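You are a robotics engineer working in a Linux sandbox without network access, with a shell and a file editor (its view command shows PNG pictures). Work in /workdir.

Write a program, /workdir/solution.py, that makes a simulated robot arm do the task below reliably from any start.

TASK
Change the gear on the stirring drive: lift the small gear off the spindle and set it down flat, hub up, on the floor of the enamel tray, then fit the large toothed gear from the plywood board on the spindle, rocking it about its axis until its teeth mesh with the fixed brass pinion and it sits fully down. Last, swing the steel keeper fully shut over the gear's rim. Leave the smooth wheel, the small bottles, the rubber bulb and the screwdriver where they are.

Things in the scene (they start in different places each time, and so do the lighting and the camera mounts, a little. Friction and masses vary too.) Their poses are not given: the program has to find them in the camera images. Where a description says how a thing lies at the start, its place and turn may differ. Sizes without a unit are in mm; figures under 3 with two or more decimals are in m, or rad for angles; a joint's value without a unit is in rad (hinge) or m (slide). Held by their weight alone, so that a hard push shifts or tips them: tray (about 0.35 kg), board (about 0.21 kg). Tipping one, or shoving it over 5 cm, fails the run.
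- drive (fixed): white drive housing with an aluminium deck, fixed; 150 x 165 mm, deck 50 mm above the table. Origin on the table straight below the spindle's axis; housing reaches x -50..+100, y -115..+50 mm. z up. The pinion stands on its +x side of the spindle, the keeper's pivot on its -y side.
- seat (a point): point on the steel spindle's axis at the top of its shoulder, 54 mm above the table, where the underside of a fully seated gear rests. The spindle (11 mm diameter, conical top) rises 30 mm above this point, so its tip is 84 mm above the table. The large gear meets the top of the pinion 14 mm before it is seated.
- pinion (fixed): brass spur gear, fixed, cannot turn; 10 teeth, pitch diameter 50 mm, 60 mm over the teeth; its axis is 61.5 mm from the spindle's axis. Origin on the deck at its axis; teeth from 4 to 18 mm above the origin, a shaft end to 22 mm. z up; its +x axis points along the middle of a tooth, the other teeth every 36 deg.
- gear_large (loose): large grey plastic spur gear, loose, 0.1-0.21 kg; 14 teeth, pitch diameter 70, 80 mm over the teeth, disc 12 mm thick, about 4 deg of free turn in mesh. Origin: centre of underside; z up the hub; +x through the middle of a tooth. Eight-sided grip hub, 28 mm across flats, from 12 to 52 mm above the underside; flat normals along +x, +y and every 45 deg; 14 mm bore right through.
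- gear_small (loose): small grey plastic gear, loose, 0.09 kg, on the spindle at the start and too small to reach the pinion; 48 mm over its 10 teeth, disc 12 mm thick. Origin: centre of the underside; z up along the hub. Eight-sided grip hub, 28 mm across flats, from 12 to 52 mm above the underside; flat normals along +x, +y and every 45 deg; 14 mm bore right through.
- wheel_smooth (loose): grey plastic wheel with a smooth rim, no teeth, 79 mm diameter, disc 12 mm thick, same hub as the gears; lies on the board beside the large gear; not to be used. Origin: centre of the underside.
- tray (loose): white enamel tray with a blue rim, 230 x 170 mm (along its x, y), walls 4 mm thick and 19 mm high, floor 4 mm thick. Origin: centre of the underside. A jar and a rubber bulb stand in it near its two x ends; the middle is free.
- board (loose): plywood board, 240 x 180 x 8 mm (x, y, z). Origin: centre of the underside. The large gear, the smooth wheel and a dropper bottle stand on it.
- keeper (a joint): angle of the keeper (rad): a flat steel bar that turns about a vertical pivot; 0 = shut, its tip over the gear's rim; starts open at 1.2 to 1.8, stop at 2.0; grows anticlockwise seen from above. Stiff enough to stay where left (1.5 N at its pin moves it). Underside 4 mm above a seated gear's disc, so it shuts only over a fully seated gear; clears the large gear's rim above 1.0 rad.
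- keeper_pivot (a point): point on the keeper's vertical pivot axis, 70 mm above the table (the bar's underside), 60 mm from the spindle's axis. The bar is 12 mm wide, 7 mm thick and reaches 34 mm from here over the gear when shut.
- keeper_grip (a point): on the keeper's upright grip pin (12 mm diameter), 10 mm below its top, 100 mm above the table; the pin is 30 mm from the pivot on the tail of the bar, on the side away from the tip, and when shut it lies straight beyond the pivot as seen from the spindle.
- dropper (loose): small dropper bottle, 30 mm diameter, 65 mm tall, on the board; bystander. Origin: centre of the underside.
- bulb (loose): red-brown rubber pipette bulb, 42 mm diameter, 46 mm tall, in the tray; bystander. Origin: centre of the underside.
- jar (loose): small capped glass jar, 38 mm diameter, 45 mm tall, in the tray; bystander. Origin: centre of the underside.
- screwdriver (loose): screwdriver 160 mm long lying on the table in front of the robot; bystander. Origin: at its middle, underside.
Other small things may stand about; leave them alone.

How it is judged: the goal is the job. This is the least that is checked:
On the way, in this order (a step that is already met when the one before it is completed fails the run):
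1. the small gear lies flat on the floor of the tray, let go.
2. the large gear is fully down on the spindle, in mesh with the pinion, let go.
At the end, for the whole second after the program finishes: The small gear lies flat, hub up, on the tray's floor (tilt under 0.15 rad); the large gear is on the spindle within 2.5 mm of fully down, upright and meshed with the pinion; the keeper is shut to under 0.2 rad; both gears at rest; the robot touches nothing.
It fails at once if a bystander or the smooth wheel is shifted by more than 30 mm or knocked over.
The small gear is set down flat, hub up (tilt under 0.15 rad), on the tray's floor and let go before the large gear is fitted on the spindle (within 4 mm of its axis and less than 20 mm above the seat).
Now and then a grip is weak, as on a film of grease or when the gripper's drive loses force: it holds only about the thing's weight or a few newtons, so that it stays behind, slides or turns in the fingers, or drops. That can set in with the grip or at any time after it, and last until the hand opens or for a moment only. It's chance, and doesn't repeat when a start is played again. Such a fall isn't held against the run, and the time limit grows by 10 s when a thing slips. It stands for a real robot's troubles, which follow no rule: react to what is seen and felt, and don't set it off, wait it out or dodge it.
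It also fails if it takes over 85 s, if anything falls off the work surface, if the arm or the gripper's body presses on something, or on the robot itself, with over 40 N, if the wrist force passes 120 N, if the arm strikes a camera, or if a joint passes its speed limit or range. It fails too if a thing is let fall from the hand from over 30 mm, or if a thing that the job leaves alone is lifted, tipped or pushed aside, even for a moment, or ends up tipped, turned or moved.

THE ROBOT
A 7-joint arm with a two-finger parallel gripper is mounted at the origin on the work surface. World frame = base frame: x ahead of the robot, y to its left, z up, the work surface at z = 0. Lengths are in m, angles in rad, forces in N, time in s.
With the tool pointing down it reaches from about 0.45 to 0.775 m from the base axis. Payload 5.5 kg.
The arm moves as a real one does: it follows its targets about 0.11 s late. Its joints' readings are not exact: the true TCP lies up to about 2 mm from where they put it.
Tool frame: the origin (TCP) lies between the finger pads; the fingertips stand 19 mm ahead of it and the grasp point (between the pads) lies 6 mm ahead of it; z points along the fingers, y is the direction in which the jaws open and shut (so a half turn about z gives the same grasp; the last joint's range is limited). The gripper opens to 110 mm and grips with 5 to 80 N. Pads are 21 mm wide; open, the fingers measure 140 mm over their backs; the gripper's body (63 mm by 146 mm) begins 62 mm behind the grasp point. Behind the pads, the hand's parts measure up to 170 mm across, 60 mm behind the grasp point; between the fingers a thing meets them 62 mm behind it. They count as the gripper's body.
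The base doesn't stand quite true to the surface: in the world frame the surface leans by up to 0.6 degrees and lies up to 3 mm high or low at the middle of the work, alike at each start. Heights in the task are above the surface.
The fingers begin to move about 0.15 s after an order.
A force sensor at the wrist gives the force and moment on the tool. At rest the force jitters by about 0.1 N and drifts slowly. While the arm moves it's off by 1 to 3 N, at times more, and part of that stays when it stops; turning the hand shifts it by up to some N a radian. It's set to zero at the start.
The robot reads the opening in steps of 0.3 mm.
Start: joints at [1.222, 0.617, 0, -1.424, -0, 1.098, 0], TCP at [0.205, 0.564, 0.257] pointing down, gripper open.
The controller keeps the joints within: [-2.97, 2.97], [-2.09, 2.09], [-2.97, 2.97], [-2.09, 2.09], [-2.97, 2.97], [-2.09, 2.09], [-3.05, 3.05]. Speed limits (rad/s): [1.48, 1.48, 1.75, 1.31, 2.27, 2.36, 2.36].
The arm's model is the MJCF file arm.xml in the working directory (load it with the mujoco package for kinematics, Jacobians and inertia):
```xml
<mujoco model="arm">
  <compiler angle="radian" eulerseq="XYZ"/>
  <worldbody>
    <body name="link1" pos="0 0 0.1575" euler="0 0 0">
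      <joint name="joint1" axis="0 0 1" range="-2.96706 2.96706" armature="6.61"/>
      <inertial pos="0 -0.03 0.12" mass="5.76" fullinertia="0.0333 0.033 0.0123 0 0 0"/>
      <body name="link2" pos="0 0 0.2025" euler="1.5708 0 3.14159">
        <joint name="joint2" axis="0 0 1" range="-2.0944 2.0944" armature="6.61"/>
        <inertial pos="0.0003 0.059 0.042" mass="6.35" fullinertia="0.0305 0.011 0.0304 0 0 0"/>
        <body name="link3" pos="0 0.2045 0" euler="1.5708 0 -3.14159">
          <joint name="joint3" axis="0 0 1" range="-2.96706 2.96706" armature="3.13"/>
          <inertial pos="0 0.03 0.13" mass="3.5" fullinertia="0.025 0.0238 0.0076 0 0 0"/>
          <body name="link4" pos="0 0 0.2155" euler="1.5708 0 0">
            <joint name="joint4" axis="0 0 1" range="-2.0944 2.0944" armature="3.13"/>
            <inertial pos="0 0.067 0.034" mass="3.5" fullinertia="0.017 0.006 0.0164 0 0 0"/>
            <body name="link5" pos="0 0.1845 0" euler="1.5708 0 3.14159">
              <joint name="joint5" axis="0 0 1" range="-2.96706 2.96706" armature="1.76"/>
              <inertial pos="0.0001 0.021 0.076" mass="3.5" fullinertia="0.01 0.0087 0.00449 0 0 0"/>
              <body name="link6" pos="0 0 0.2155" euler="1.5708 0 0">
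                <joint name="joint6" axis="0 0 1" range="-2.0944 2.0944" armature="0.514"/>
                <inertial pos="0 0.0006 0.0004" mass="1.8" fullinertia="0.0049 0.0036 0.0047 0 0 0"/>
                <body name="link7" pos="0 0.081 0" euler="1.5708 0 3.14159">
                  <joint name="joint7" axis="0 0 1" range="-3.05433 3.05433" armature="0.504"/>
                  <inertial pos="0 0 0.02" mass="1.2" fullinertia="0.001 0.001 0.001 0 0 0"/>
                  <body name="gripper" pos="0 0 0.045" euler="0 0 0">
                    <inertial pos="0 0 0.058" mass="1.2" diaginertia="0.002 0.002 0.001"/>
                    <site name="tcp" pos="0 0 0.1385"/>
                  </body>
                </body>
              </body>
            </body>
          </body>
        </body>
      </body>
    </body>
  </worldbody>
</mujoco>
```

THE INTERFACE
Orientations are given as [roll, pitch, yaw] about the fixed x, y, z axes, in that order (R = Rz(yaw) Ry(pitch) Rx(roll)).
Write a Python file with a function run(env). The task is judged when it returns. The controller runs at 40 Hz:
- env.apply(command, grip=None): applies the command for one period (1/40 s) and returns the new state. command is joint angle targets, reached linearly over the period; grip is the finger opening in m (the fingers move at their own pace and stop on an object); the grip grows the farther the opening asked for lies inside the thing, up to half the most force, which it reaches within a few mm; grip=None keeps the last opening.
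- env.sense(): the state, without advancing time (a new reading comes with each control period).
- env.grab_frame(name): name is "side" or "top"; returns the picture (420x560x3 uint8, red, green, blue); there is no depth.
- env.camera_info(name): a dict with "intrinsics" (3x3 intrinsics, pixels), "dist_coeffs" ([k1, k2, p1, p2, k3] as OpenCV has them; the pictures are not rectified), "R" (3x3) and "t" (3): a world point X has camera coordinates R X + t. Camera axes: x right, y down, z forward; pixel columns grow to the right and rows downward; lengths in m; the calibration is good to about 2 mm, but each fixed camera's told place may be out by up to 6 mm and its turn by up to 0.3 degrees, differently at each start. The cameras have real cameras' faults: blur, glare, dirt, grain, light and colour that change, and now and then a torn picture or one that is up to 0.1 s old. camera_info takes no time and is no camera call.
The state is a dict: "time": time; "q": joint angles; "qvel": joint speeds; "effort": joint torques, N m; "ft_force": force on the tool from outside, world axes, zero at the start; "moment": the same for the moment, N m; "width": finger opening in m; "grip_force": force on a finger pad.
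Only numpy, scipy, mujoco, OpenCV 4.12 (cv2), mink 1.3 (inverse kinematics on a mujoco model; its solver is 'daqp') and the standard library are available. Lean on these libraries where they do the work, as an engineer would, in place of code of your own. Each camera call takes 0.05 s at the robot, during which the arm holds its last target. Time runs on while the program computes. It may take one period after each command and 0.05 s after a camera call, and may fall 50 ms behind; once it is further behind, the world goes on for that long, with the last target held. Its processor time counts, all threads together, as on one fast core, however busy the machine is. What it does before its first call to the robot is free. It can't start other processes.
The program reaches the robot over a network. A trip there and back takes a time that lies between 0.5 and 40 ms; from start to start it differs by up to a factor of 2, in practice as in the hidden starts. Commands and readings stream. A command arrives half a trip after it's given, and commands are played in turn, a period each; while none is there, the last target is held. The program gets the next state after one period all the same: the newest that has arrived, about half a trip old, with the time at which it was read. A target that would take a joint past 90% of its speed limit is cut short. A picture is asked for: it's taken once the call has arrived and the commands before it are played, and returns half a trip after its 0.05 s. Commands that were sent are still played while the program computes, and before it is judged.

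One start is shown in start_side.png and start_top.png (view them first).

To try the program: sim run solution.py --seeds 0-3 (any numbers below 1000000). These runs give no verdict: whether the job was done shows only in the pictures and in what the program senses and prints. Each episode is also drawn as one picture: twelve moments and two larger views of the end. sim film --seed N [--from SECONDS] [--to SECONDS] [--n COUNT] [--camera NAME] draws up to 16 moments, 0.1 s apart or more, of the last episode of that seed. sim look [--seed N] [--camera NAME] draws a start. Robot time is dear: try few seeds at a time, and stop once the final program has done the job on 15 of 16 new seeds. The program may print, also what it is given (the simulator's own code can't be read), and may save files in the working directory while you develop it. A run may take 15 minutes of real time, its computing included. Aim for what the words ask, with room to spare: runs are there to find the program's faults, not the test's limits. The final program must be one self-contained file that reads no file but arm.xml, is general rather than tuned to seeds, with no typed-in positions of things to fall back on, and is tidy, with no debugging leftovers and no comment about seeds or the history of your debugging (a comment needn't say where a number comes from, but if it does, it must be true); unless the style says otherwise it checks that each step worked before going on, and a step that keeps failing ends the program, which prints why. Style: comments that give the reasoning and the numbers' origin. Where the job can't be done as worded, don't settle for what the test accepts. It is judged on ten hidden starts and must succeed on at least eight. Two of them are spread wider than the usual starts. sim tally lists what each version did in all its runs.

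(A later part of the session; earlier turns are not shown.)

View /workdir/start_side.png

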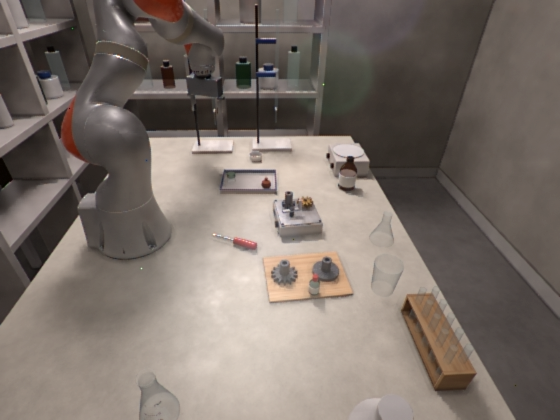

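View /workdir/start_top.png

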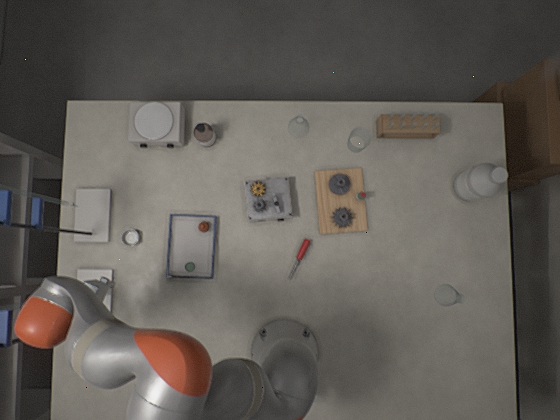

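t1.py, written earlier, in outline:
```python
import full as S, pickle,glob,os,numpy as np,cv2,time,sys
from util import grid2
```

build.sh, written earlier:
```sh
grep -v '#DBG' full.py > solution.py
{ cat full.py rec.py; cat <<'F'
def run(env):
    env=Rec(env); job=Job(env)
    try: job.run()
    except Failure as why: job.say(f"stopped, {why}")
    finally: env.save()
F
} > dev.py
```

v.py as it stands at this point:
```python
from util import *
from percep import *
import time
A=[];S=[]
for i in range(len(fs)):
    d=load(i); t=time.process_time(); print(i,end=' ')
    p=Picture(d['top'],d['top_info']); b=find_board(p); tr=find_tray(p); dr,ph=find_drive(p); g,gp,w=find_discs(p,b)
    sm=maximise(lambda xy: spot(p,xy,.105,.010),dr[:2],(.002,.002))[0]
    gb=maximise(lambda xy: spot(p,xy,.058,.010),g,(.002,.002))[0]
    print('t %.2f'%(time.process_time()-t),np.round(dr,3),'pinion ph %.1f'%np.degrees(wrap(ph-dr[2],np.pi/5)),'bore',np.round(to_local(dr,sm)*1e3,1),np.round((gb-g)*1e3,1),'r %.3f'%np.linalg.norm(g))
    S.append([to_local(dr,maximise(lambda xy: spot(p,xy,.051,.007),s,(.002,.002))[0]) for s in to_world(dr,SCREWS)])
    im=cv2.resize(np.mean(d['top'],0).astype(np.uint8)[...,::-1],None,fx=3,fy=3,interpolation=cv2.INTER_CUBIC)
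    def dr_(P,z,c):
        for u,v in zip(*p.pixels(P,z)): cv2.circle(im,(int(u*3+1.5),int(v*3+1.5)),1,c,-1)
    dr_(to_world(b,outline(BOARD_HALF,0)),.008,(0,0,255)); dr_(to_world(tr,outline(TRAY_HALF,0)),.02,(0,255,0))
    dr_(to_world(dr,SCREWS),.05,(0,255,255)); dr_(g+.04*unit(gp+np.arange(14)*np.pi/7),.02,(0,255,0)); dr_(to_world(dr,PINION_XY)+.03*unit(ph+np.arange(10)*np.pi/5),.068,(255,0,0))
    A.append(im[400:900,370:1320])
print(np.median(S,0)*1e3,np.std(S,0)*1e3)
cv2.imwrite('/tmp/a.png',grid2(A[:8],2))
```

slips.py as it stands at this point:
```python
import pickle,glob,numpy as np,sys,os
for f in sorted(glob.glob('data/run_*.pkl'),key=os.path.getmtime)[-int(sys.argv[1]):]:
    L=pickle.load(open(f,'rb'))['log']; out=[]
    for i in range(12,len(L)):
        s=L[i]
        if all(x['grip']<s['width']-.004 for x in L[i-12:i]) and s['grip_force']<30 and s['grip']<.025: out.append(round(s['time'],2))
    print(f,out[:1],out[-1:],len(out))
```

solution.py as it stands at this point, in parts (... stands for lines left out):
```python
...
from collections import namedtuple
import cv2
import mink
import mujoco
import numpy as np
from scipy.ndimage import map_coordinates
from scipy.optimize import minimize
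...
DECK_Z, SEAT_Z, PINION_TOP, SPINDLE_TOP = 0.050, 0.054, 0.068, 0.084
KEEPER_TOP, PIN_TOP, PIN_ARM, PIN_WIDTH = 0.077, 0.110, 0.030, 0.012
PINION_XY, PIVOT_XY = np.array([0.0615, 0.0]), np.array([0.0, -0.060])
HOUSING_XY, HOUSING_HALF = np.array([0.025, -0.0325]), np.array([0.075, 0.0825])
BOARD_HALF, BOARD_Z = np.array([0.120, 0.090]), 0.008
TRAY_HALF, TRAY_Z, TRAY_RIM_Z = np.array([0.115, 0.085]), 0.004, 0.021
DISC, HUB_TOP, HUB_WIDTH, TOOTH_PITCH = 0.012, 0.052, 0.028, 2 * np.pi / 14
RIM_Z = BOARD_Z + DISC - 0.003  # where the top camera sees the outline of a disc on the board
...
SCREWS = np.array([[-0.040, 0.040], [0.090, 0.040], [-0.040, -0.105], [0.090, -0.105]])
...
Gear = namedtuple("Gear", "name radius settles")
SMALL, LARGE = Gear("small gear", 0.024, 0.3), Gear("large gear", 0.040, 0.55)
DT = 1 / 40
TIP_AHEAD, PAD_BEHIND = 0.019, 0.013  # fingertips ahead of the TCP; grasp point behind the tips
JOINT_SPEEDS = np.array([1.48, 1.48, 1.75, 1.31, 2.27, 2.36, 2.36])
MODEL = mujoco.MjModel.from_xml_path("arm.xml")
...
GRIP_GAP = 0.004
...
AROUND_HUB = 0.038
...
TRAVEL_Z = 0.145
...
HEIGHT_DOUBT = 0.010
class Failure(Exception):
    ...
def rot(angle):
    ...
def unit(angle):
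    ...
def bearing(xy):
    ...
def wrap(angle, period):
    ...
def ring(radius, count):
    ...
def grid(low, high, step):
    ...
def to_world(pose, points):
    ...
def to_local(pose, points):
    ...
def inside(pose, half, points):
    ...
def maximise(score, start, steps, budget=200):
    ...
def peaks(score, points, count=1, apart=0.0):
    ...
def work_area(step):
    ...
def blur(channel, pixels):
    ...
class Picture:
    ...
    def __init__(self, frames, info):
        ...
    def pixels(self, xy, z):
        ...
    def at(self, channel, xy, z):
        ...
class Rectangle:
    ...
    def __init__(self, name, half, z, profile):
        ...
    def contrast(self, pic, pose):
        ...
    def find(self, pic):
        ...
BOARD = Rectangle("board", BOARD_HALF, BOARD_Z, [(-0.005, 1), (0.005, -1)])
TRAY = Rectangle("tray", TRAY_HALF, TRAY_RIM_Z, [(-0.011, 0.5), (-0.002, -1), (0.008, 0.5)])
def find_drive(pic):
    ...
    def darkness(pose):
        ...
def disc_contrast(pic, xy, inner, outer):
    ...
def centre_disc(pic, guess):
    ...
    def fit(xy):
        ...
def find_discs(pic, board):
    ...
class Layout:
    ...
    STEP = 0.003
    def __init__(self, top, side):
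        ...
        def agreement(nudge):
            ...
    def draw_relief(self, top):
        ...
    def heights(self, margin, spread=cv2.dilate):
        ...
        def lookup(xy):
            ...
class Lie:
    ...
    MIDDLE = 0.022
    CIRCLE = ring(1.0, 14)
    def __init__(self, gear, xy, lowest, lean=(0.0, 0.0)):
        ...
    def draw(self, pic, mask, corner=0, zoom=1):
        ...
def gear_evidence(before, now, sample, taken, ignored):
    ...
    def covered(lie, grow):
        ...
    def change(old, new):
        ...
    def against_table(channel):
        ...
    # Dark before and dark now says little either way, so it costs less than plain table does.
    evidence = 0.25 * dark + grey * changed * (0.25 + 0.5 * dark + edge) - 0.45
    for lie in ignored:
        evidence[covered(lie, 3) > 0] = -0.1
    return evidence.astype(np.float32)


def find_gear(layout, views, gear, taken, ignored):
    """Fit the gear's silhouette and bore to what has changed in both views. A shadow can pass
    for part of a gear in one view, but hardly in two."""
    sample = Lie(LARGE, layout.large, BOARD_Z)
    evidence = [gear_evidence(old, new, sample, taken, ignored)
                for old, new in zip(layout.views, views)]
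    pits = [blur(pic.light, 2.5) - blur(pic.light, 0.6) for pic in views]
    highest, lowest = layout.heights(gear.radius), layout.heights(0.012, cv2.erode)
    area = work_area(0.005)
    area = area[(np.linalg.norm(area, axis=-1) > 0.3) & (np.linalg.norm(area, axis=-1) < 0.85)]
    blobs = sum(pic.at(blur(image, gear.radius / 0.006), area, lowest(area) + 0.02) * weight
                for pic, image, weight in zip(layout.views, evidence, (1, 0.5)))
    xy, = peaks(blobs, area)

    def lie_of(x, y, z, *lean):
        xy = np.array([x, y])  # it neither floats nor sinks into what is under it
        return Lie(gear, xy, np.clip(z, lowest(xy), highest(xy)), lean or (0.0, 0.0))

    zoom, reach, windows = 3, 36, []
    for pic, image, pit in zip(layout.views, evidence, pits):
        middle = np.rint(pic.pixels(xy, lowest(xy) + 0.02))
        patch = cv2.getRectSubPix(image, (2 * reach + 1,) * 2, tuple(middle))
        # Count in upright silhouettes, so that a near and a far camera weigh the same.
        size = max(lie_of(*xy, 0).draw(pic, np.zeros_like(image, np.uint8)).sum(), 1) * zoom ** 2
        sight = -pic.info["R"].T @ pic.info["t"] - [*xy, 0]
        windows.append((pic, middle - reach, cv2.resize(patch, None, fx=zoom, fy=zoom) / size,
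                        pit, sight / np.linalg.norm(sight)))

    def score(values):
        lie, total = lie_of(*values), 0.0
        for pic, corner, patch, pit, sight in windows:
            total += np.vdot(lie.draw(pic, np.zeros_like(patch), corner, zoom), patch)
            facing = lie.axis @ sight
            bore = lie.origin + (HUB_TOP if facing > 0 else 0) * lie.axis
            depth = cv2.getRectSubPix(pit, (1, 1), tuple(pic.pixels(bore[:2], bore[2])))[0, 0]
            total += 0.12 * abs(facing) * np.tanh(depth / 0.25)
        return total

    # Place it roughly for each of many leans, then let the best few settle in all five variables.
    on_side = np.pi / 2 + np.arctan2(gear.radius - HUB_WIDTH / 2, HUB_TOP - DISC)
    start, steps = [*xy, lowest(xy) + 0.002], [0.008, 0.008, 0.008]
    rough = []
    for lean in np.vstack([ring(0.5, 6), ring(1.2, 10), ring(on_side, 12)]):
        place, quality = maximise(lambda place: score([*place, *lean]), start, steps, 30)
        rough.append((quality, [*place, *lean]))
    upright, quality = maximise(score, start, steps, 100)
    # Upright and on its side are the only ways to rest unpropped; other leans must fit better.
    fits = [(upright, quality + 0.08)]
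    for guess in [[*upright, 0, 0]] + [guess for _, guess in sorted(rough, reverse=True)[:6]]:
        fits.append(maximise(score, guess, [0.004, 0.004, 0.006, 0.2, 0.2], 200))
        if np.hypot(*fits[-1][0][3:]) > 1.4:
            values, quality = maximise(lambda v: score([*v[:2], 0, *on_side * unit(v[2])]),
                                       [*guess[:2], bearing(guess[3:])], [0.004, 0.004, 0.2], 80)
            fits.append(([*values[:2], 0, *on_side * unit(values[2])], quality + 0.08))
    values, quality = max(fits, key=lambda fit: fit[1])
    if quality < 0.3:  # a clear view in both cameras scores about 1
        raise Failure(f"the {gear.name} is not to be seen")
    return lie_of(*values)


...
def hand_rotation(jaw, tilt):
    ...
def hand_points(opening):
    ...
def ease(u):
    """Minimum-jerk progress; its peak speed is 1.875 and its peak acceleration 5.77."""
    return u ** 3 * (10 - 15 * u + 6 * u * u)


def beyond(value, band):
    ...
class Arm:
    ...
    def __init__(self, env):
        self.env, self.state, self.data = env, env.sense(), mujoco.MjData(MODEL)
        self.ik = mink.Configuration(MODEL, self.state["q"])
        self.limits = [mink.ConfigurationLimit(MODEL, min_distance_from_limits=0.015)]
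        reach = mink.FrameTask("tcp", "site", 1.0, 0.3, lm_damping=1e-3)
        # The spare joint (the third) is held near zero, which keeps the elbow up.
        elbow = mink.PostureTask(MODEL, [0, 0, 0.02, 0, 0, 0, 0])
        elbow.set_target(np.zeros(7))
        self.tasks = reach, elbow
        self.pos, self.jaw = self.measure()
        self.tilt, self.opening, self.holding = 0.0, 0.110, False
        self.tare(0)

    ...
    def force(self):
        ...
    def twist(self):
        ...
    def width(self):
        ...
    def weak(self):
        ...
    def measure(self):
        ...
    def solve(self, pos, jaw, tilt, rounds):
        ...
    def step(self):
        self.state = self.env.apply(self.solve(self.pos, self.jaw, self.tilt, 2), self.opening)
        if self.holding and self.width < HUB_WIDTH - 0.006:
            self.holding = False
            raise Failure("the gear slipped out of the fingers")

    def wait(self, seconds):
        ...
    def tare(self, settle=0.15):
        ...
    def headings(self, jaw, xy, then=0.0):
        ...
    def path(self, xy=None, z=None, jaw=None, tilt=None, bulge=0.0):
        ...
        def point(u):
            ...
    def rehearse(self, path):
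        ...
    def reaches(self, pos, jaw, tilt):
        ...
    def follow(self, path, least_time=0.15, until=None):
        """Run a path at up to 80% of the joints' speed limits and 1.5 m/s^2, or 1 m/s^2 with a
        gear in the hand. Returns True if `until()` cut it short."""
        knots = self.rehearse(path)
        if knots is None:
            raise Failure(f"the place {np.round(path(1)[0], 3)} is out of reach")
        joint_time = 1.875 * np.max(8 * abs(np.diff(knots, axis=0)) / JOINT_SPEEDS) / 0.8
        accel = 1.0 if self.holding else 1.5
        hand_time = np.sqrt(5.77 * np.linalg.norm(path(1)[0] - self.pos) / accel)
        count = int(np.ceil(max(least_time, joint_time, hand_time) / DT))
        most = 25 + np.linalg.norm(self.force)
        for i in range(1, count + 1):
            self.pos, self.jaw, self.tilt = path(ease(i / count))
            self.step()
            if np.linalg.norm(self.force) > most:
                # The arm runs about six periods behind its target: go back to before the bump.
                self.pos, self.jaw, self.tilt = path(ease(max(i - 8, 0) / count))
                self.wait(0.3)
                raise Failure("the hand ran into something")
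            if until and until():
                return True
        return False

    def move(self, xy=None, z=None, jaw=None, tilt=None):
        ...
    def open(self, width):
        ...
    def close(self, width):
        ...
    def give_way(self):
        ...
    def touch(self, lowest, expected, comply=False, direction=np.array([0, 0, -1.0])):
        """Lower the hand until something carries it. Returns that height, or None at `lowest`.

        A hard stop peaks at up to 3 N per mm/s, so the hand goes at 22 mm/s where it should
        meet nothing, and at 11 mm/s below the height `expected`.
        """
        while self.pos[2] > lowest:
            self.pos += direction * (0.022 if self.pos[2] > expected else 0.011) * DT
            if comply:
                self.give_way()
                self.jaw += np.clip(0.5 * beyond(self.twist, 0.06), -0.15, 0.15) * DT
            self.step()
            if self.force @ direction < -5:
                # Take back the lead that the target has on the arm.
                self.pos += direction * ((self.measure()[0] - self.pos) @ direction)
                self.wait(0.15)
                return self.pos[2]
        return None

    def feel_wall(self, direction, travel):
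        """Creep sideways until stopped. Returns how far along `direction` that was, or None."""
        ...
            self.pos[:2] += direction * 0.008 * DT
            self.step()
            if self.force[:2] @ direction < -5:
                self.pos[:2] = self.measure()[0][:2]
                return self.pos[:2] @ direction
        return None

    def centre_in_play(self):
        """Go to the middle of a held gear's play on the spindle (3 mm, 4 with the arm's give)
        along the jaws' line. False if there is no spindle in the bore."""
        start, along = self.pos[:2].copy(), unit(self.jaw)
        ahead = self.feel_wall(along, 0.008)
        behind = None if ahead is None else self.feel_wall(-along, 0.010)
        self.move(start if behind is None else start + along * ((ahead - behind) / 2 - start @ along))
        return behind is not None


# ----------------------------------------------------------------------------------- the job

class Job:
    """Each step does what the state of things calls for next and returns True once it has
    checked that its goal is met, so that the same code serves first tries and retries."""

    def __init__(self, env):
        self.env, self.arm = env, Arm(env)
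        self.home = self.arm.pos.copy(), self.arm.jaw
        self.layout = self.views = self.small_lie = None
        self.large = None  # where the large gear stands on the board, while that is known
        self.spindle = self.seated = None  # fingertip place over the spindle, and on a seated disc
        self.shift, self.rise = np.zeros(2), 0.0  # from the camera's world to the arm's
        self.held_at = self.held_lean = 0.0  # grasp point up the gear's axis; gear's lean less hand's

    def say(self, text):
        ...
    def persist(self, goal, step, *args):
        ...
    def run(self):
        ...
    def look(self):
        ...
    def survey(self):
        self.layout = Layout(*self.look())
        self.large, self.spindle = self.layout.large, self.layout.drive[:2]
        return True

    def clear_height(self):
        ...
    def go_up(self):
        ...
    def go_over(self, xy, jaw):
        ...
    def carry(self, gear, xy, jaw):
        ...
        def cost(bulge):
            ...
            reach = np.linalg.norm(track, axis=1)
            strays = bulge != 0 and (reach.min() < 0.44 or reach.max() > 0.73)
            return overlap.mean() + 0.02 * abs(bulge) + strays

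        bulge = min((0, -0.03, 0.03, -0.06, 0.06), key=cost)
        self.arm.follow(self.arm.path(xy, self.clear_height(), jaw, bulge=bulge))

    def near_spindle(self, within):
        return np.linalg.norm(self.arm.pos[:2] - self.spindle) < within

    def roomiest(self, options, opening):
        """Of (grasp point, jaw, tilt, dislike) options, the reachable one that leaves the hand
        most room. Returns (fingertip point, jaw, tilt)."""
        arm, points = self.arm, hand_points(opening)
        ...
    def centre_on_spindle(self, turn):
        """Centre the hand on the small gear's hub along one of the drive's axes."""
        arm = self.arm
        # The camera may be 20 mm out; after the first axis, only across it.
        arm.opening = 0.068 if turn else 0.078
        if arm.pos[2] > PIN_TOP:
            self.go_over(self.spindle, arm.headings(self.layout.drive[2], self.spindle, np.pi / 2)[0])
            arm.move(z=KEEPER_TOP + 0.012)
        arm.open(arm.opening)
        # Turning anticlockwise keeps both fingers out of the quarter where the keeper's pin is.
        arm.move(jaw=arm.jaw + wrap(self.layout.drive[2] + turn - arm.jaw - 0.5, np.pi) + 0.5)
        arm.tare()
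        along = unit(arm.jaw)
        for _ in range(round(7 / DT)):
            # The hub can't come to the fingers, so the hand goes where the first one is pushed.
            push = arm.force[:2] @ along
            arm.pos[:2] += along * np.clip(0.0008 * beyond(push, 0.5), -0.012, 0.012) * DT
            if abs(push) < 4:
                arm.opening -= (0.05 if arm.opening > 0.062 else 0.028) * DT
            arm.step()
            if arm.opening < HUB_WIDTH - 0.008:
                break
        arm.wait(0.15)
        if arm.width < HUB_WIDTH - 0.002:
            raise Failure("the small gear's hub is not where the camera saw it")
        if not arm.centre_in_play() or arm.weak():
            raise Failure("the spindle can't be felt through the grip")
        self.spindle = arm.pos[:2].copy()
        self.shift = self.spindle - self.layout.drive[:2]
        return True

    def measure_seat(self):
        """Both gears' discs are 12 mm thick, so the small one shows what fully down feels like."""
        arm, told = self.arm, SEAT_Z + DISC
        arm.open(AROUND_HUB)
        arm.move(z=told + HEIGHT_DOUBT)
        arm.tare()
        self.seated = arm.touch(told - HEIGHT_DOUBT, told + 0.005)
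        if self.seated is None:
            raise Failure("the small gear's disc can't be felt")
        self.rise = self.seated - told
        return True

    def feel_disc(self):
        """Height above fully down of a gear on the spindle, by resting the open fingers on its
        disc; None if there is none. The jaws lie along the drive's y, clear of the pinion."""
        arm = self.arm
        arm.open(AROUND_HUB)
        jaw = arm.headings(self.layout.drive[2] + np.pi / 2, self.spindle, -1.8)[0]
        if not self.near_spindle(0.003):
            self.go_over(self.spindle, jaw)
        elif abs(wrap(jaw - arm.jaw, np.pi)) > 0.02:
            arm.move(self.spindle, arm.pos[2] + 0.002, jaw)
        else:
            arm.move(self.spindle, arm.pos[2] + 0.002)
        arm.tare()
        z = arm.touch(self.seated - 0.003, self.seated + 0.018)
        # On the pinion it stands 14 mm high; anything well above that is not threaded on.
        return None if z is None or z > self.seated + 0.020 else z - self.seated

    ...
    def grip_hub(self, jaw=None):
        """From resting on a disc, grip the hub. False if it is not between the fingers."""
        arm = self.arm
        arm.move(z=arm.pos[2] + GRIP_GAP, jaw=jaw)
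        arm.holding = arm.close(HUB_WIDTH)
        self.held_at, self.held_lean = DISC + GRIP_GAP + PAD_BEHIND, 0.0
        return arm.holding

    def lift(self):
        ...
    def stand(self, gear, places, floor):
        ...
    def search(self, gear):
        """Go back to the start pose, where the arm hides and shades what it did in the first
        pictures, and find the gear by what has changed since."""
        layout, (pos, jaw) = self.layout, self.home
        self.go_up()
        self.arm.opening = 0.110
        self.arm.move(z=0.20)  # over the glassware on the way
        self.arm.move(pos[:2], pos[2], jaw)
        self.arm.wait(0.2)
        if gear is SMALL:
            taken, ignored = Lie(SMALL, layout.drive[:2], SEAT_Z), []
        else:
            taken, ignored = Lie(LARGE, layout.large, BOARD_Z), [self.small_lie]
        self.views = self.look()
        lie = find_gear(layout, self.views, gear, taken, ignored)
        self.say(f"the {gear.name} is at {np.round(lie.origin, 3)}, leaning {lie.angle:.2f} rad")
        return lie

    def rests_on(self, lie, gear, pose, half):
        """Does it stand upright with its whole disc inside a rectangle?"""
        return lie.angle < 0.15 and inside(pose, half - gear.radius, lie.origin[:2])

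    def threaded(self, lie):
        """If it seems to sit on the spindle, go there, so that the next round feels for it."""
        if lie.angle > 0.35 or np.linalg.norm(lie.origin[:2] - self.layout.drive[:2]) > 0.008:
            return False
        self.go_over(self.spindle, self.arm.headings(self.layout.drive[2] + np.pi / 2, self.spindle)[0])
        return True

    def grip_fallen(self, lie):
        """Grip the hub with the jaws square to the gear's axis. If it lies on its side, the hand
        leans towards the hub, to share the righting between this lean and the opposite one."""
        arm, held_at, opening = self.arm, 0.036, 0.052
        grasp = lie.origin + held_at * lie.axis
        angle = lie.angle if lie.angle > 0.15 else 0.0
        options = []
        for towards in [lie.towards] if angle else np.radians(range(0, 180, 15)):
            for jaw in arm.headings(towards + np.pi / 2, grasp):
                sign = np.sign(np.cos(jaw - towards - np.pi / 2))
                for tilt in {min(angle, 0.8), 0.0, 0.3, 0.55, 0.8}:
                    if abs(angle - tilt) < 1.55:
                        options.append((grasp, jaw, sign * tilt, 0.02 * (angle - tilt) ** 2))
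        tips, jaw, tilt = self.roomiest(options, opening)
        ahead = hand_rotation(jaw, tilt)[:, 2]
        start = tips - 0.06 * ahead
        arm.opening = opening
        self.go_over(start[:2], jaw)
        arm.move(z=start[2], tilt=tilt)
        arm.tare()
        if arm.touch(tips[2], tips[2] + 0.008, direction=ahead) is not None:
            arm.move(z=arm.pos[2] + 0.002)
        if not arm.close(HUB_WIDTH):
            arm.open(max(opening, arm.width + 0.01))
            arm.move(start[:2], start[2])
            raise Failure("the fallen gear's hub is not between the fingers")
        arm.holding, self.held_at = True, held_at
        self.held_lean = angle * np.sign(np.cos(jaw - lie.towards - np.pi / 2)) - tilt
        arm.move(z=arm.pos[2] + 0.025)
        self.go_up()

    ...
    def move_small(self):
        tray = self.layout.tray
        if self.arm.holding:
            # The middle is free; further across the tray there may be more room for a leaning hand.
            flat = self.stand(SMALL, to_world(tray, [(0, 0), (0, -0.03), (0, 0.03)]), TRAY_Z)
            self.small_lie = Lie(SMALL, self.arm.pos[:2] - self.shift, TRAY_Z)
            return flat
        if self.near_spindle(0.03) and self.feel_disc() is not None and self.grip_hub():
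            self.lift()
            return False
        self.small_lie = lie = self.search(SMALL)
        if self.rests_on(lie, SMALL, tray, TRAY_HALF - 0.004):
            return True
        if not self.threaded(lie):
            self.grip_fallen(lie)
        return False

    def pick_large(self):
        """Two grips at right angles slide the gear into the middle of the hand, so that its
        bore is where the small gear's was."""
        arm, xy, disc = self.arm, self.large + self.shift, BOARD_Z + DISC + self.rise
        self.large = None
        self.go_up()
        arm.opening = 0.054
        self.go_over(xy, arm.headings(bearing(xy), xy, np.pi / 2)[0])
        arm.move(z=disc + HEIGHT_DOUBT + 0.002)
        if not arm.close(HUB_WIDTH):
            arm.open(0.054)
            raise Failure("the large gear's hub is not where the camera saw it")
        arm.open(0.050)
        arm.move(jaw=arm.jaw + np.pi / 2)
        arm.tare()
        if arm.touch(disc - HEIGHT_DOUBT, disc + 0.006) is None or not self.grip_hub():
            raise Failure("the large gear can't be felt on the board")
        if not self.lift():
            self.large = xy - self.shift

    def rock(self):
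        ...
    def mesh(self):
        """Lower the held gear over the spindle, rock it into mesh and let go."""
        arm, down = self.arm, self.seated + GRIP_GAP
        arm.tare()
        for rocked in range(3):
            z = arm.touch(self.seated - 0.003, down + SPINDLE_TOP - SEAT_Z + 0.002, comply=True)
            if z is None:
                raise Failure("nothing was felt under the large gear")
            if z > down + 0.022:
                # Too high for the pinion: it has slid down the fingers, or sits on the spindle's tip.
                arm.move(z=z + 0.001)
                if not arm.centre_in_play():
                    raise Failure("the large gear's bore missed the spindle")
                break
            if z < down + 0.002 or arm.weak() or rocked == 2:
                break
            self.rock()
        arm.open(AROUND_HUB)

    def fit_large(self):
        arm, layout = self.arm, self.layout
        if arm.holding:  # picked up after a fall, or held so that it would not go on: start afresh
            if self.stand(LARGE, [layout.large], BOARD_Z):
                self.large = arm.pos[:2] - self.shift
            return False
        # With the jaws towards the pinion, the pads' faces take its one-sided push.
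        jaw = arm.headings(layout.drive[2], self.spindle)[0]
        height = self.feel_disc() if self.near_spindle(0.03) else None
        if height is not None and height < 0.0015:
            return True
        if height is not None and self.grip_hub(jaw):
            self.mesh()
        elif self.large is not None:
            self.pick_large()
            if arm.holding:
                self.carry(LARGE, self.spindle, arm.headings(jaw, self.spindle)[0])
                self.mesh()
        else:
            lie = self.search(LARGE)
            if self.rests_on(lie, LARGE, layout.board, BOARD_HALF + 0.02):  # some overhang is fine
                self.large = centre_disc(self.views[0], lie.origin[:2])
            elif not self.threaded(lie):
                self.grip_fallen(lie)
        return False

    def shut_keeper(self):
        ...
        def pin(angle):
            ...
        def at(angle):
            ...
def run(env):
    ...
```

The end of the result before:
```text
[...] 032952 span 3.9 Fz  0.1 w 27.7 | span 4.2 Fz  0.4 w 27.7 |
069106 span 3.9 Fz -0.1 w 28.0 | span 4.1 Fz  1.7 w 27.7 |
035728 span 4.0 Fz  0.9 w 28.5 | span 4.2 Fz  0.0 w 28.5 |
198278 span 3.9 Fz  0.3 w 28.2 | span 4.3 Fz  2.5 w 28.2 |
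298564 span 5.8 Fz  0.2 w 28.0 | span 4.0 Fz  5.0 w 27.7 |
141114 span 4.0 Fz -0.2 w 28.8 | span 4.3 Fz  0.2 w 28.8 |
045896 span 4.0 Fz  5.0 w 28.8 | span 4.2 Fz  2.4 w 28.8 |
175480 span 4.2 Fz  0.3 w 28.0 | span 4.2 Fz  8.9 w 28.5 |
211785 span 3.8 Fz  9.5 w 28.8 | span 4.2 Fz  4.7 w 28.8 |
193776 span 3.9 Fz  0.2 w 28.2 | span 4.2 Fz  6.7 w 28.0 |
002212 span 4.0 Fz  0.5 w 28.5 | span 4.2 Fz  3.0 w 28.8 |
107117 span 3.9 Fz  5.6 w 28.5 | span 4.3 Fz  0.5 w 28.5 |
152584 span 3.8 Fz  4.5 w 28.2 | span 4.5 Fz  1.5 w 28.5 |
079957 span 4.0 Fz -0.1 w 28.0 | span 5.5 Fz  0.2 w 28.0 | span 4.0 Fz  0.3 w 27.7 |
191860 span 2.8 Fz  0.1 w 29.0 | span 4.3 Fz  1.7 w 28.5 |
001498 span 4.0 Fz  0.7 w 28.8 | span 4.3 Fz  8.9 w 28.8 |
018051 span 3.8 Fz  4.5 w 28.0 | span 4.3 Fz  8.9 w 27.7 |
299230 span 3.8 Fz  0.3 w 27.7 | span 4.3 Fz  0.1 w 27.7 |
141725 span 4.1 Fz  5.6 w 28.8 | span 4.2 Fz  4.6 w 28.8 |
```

```bash
cd /workdir; cat > ed4.py <<'E'
s=open('full.py').read()
def rep(a,b):
    global s
    assert s.count(a)==1,(s.count(a),a); s=s.replace(a,b)
# faster profile
rep('''    """Minimum-jerk progress; its peak speed is 1.875 and its peak acceleration 5.77."""
    return u ** 3 * (10 - 15 * u + 6 * u * u)''','''    """Half-cosine progress; its peak speed is pi / 2 and its peak acceleration pi^2 / 2."""
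    return (1 - np.cos(np.pi * u)) / 2''')
rep("joint_time = 1.875 * np.max","joint_time = np.pi / 2 * np.max")
rep("hand_time = np.sqrt(5.77 * np.linalg.norm(path(1)[0] - self.pos) / accel)","hand_time = np.pi * np.sqrt(np.linalg.norm(path(1)[0] - self.pos) / (2 * accel))")
# probe
a=s.index("    def centre_in_play(self):"); b=s.index("# ----------------------------------------------------------------------------------- the job")
s=s[:a]+'''    def centre_in_play(self):
        """Go to the middle of a held gear's play on the spindle, along the jaws' line.
        Returns the play, or None if there is no spindle in the bore."""
        start, along = self.pos[:2].copy(), unit(self.jaw)
        ahead = self.feel_wall(along, 0.008)
        behind = None if ahead is None else self.feel_wall(-along, 0.010)
        if behind is None:
            self.move(start)
            return None
        self.move(start + along * ((ahead - behind) / 2 - start @ along))
        return ahead + behind


'''+s[b:]
rep('''        if not arm.centre_in_play() or arm.weak():
            raise Failure("the spindle can't be felt through the grip")
''','''        # The play is 3 mm, and feels like nearly 4 through the fingers' give. If the grip
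        # slackens, even for a moment, the gear shifts in it and the middle comes out wrong.
        arm.slackened = False
        play = arm.centre_in_play()
        self.say(f"play {play and play*1e3}") #DBG
        if arm.slackened or play is None or not 0.003 < play < 0.005:
            raise Failure("the spindle was not felt clearly through the grip")
''')
rep("        self.tilt, self.opening, self.holding = 0.0, 0.110, False\n","        self.tilt, self.opening = 0.0, 0.110\n        self.holding = self.slackened = False\n")
rep("        if self.holding and self.width < HUB","        self.slackened |= self.weak()\n        if self.holding and self.width < HUB")
rep("if not arm.centre_in_play():","if arm.centre_in_play() is None:")
# yield on the cone
a=s.index("        while self.pos[2] > lowest:"); b=s.index("                # Take back the lead")
s=s[:a]+'''        patience = round(4 / DT) if comply else 0
        while self.pos[2] > lowest:
            # A push more sideways than up is the spindle's cone: stop sinking and slide off it.
            sideways = np.linalg.norm(self.force[:2])
            deflected = patience > 0 and sideways > max(3.0, 0.6 * self.force[2])
            patience -= deflected
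            if not deflected:
                self.pos += direction * (0.022 if self.pos[2] > expected else 0.011) * DT
            if comply:
                self.give_way()
                self.jaw += np.clip(0.5 * beyond(self.twist, 0.06), -0.15, 0.15) * DT
            if self.force @ direction < -5 and not deflected:
'''+s[b:]
rep('''                return self.pos[2]
        return None

    def feel_wall''','''                return self.pos[2]
            self.step()
        return None

    def feel_wall''')
rep("        arm.tare()\n        for rocked in range(3):","        for rocked in range(3):")
rep('''                self.carry(LARGE, self.spindle, arm.headings(jaw, self.spindle)[0])
''','''                self.carry(LARGE, self.spindle, arm.headings(jaw, self.spindle)[0])
                arm.tare()
''')
rep("        arm.move(z=arm.pos[2] + GRIP_GAP, jaw=jaw)\n","        arm.move(z=arm.pos[2] + GRIP_GAP, jaw=jaw)\n        if jaw is not None:\n            arm.tare()\n")
rep('''    def near_spindle(self, within):
        return np.linalg.norm(self.arm.pos[:2] - self.spindle) < within''','''    def over_spindle(self):
        return np.linalg.norm(self.arm.pos[:2] - self.spindle) < 0.007''')
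rep('''        if not self.near_spindle(0.003):
            self.go_over(self.spindle, jaw)
        elif abs(wrap(jaw - arm.jaw, np.pi)) > 0.02:
            arm.move(self.spindle, arm.pos[2] + 0.002, jaw)
        else:
            arm.move(self.spindle, arm.pos[2] + 0.002)
''','''        arm.move(self.spindle, arm.pos[2] + 0.002, jaw)
''')
rep("jaw = arm.headings(self.layout.drive[2] + np.pi / 2, self.spindle, -1.8)[0]","jaw = arm.headings(self.layout.drive[2] + np.pi / 2, self.spindle, then)[0]")
rep("    def feel_disc(self):","    def feel_disc(self, then=0.0):")
rep("height = self.feel_disc() if self.near_spindle(0.03) else None","height = self.feel_disc(then=-1.8) if self.over_spindle() else None  # the keeper comes next")
rep("self.near_spindle(0.03) and","self.over_spindle() and")
rep('''        # With the jaws towards the pinion, the pads' faces take its one-sided push.
        jaw = arm.headings(layout.drive[2], self.spindle)[0]
''','')
rep('''        if height is not None and self.grip_hub(jaw):''','''        # With the jaws towards the pinion, the pads' faces take its one-sided push.
        jaw = layout.drive[2]
        if height is not None and self.grip_hub(arm.headings(jaw, self.spindle)[0]):''')
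# direct pick
rep("        self.large = None  # where the large gear stands on the board, while that is known\n","        self.large = None  # (place, floor height) of the large gear while it is known to stand\n        self.refuted = []  # lies that a failed grip has shown to be wrong\n")
rep("self.large, self.spindle = self.layout.large, self.layout.drive[:2]","self.large, self.spindle = (self.layout.large, BOARD_Z), self.layout.drive[:2]")
rep('''        arm, xy, disc = self.arm, self.large + self.shift, BOARD_Z + DISC + self.rise
        self.large = None
''','''        arm, (place, floor), self.large = self.arm, self.large, None
        xy, disc = place + self.shift, floor + DISC + self.rise
''')
rep("""can't be felt on the board")
        if not self.lift():
            self.large = xy - self.shift""","""disc can't be felt")
        if not self.lift():
            self.large = place, floor""")
s=s.replace("the large gear disc can't","the large gear's disc can't")
rep("self.large = arm.pos[:2] - self.shift","self.large = arm.pos[:2] - self.shift, BOARD_Z")
rep('''            if self.rests_on(lie, LARGE, layout.board, BOARD_HALF + 0.02):  # some overhang is fine
                self.large = centre_disc(self.views[0], lie.origin[:2])
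            elif''','''            xy = lie.origin[:2]
            floor = float(layout.heights(0.015, cv2.erode)(xy))
            # The hand's body passes 85 mm over the floor and, turning, sweeps 95 mm around.
            level, roomy = layout.heights(0.015)(xy) == floor, layout.heights(0.095)(xy) < floor + 0.08
            if lie.angle < 0.2 and level and roomy:
                # Against the wood, colour gives a finer centre than the silhouette.
                on_wood = inside(layout.board, BOARD_HALF - 0.035, xy)
                self.large = centre_disc(self.views[0], xy) if on_wood else xy, floor
            elif''')
a=s.index("    def rests_on("); b=s.index("    def threaded(")
s=s[:a]+s[b:]
rep("if self.rests_on(lie, SMALL, tray, TRAY_HALF - 0.004):","if lie.angle < 0.12 and inside(tray, TRAY_HALF - 0.003 - SMALL.radius, lie.origin[:2]):")
# refuted poses
rep("def find_gear(layout, views, gear, taken, ignored):","def find_gear(layout, views, gear, taken, ignored, refuted=()):")
rep('''    for part of a gear in one view, but hardly in two."""''','''    for part of a gear in one view, but hardly in two. Lies like those `refuted` are marked down."""''')
rep("        lie, total = lie_of(*values), 0.0\n","        lie = lie_of(*values)\n        total = -0.15 * sum(lie.axis @ wrong.axis > 0.85 and wrong.angle > 0.2\n                            and np.linalg.norm(lie.origin - wrong.origin) < 0.015 for wrong in refuted)\n")
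rep("gear, taken, ignored)\n        self.say","gear, taken, ignored, self.refuted)\n        self.say")
rep("            arm.move(start[:2], start[2])\n","            arm.move(start[:2], start[2])\n            self.refuted.append(lie)\n")
open('full.py','w').write(s)
E
python ed4.py; sh build.sh; grep -n "can't be felt" full.py; cat > t4.py <<'E'
from t1 import *
d=pickle.load(open('data/run_107117.pkl','rb')); fr=[x[2] for x in d['frames']]; V=[[S.Picture(fr[i:i+6],d['info']['top']),S.Picture(fr[i+6:i+10],d['info']['side'])] for i in range(0,len(fr),10)]
lay=S.Layout(*V[0]); R=[]
for v in V[1:]: R.append(S.find_gear(lay,v,S.SMALL,S.Lie(S.SMALL,lay.drive[:2],.054),[],R))
cv2.imwrite('/tmp/a.png',cv2.resize(np.hstack([tile(lay,v,l) for v,l in zip(V[1:],R)]),None,fx=1.5,fy=1.5))
rs=[]
for f in glob.glob('data/run_*.pkl'):
    d=pickle.load(open(f,'rb')); F={c:[x[2] for x in d['frames'] if x[1]==c] for c in('top','side')}
    l=S.Layout(*[S.Picture(F[c][:4],d['info'][c]) for c in F]); rs.append([np.hypot(*l.large),np.hypot(*l.tray[:2]),np.hypot(*l.drive[:2]),l.drive[2],S.bearing(l.large),S.bearing(l.tray)])
print(np.min(rs,0),np.max(rs,0))
E
python t4.py; sim run dev.py --seeds 30-33 | grep -v 'drawn\|nudge\|done: [sf]e'
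```

View /tmp/a.png

```text
843:            raise Failure("the small gear's disc can't be felt")
1011:            raise Failure("the large gear's disc can't be felt")
fits [(0.92, 0), (0.85, 0.0), (1.23, 1.22), (1.21, 1.95), (1.26, 1.82), (1.23, 1.22), (1.11, 1.86), (1.19, 1.82), (1.11, 1.19), (1.23, 1.2)] [0.49  0.276 0.    1.132 1.419]
fits [(1.12, 0), (1.04, 0.0), (1.28, 1.26), (1.17, 1.2), (1.17, 1.87), (1.26, 1.82), (1.22, 1.59), (1.24, 1.82), (1.15, 1.83), (1.23, 1.82), (1.28, 1.25)] [ 0.486  0.276  0.001 -0.593 -1.1  ]
fits [(1.12, 0), (1.04, 0.05), (1.23, 1.81), (1.31, 1.82), (1.19, 1.2), (1.23, 1.59), (1.27, 1.82), (1.17, 1.81), (1.26, 1.82), (1.19, 0.59), (1.17, 1.17)] [0.49  0.286 0.    1.528 0.981]
[ 0.47987986  0.47360392  0.45285389 -0.58349314 -0.85091265 -0.74271857] [0.7021238  0.69763298 0.64203271 0.54097306 0.80147934 0.80380299]
seed 30: ran (51.02 s, 0.71 s of it while the program computed)
  peaks (forces smoothed over 0.04 s; joint_speed as a share of its limit): {'wrist_N': 30.66, 'joint_speed': 0.79}
  printed:
      7.3 s  play 3.2994622738735657
     12.1 s  play 3.68114105711341
     14.0 s  shift [ 3.5 -0. ] rise -2.3
     14.9 s  disc -0.06619292802420573
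     15.6 s  gripped True 0.0280 40.0
     16.3 s  hand: overlap 0.000 jaw 1.81 tilt 0.00
     20.7 s  floor 3.3
     21.6 s  flat 3.5339187607557436
     21.6 s  done: small gear into the tray
     29.9 s  gripped True 0.0290 40.0
     36.3 s  fit 13.814357372200464 [-0.  0.] 0.114
     40.2 s  fit 0.20057975224471725 [-0.   0.4] -0.080
     43.0 s  disc 0.022659727201307378
     43.0 s  done: large gear onto the spindle
     48.7 s  stop -0.063
     49.7 s  done: shut the keeper
    log data/run_100641.pkl
seed 31: ran (51.96 s, 0.63 s of it while the program computed)
  peaks (forces smoothed over 0.04 s; joint_speed as a share of its limit): {'wrist_N': 28.53, 'joint_speed': 0.79}
  printed:
      7.7 s  play 2.1858621169952297
      7.7 s  feel the spindle's x: the spindle was not felt clearly through the grip
     11.7 s  play 3.5569737989274985
     16.4 s  play 3.6941653177538223
     18.2 s  shift [-8.9 -1.5] rise -2.5
     19.1 s  disc 0.16228432730833187
     19.9 s  gripped True 0.0277 39.9
     20.5 s  hand: overlap 0.000 jaw 1.66 tilt 0.00
     25.3 s  floor -1.1
     26.2 s  flat -1.1129839974255846
     26.2 s  done: small gear into the tray
     33.6 s  gripped True 0.0290 40.0
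     41.2 s  fit 0.2947870432415123 [-0.  0.] 3.109
     43.9 s  disc 0.09746000663320153
     43.9 s  done: large gear onto the spindle
     49.7 s  stop -0.094
     50.6 s  done: shut the keeper
    log data/run_223331.pkl
seed 32: ran (51.88 s, 0.71 s of it while the program computed)
  peaks (forces smoothed over 0.04 s; joint_speed as a share of its limit): {'wrist_N': 31.79, 'joint_speed': 0.79}
  printed:
      7.4 s  play 3.747618900248828
     12.9 s  play 3.725308572535821
     14.7 s  shift [-0.3 -9.4] rise -0.9
     15.6 s  disc -0.06014013380720162
     16.3 s  gripped True 0.0280 5.3
     16.3 s  the grip is weak: putting the gear back
     18.3 s  disc 0.03818198654190197
     19.1 s  gripped True 0.0277 39.9
     19.7 s  hand: overlap 0.000 jaw 1.29 tilt 0.00
     24.9 s  floor -3.6
     25.8 s  flat -3.344629381533827
     25.8 s  done: small gear into the tray
     33.7 s  gripped True 0.0282 40.0
     41.2 s  fit 0.3412339795676178 [0. 0.] 2.924
     43.9 s  disc 0.11175857157552649
     43.9 s  done: large gear onto the spindle
     49.6 s  stop -0.063
     50.6 s  done: shut the keeper
    log data/run_191077.pkl
seed 33: ran (56.44 s, 0.76 s of it while the program computed)
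  peaks (forces smoothed over 0.04 s; joint_speed as a share of its limit): {'wrist_N': 27.2, 'joint_speed': 0.78}
  printed:
      7.1 s  play 3.805809241091751
     12.0 s  play 3.8585627322680613
     13.8 s  shift [0.4 0.2] rise -1.7
     14.7 s  disc -0.07995615799040456
     15.4 s  gripped True 0.0290 40.0
     16.1 s  hand: overlap 0.000 jaw 1.16 tilt 0.00
     20.4 s  floor 1.1
     21.5 s  flat -1.133833168421229
     21.5 s  done: small gear into the tray
     28.6 s  gripped True 0.0280 6.7
     28.6 s  the grip is weak: putting the gear back
     36.6 s  gripped True 0.0277 39.9
     42.7 s  fit 13.536467898844537 [-0. -0.] 2.842
     45.8 s  fit 0.20119205439418641 [-0.  -0.1] 2.791
     48.4 s  disc -0.000522240548139763
     48.4 s  done: large gear onto the spindle
     54.2 s  stop -0.075
     55.1 s  done: shut the keeper
    log data/run_031074.pkl
4 run
```

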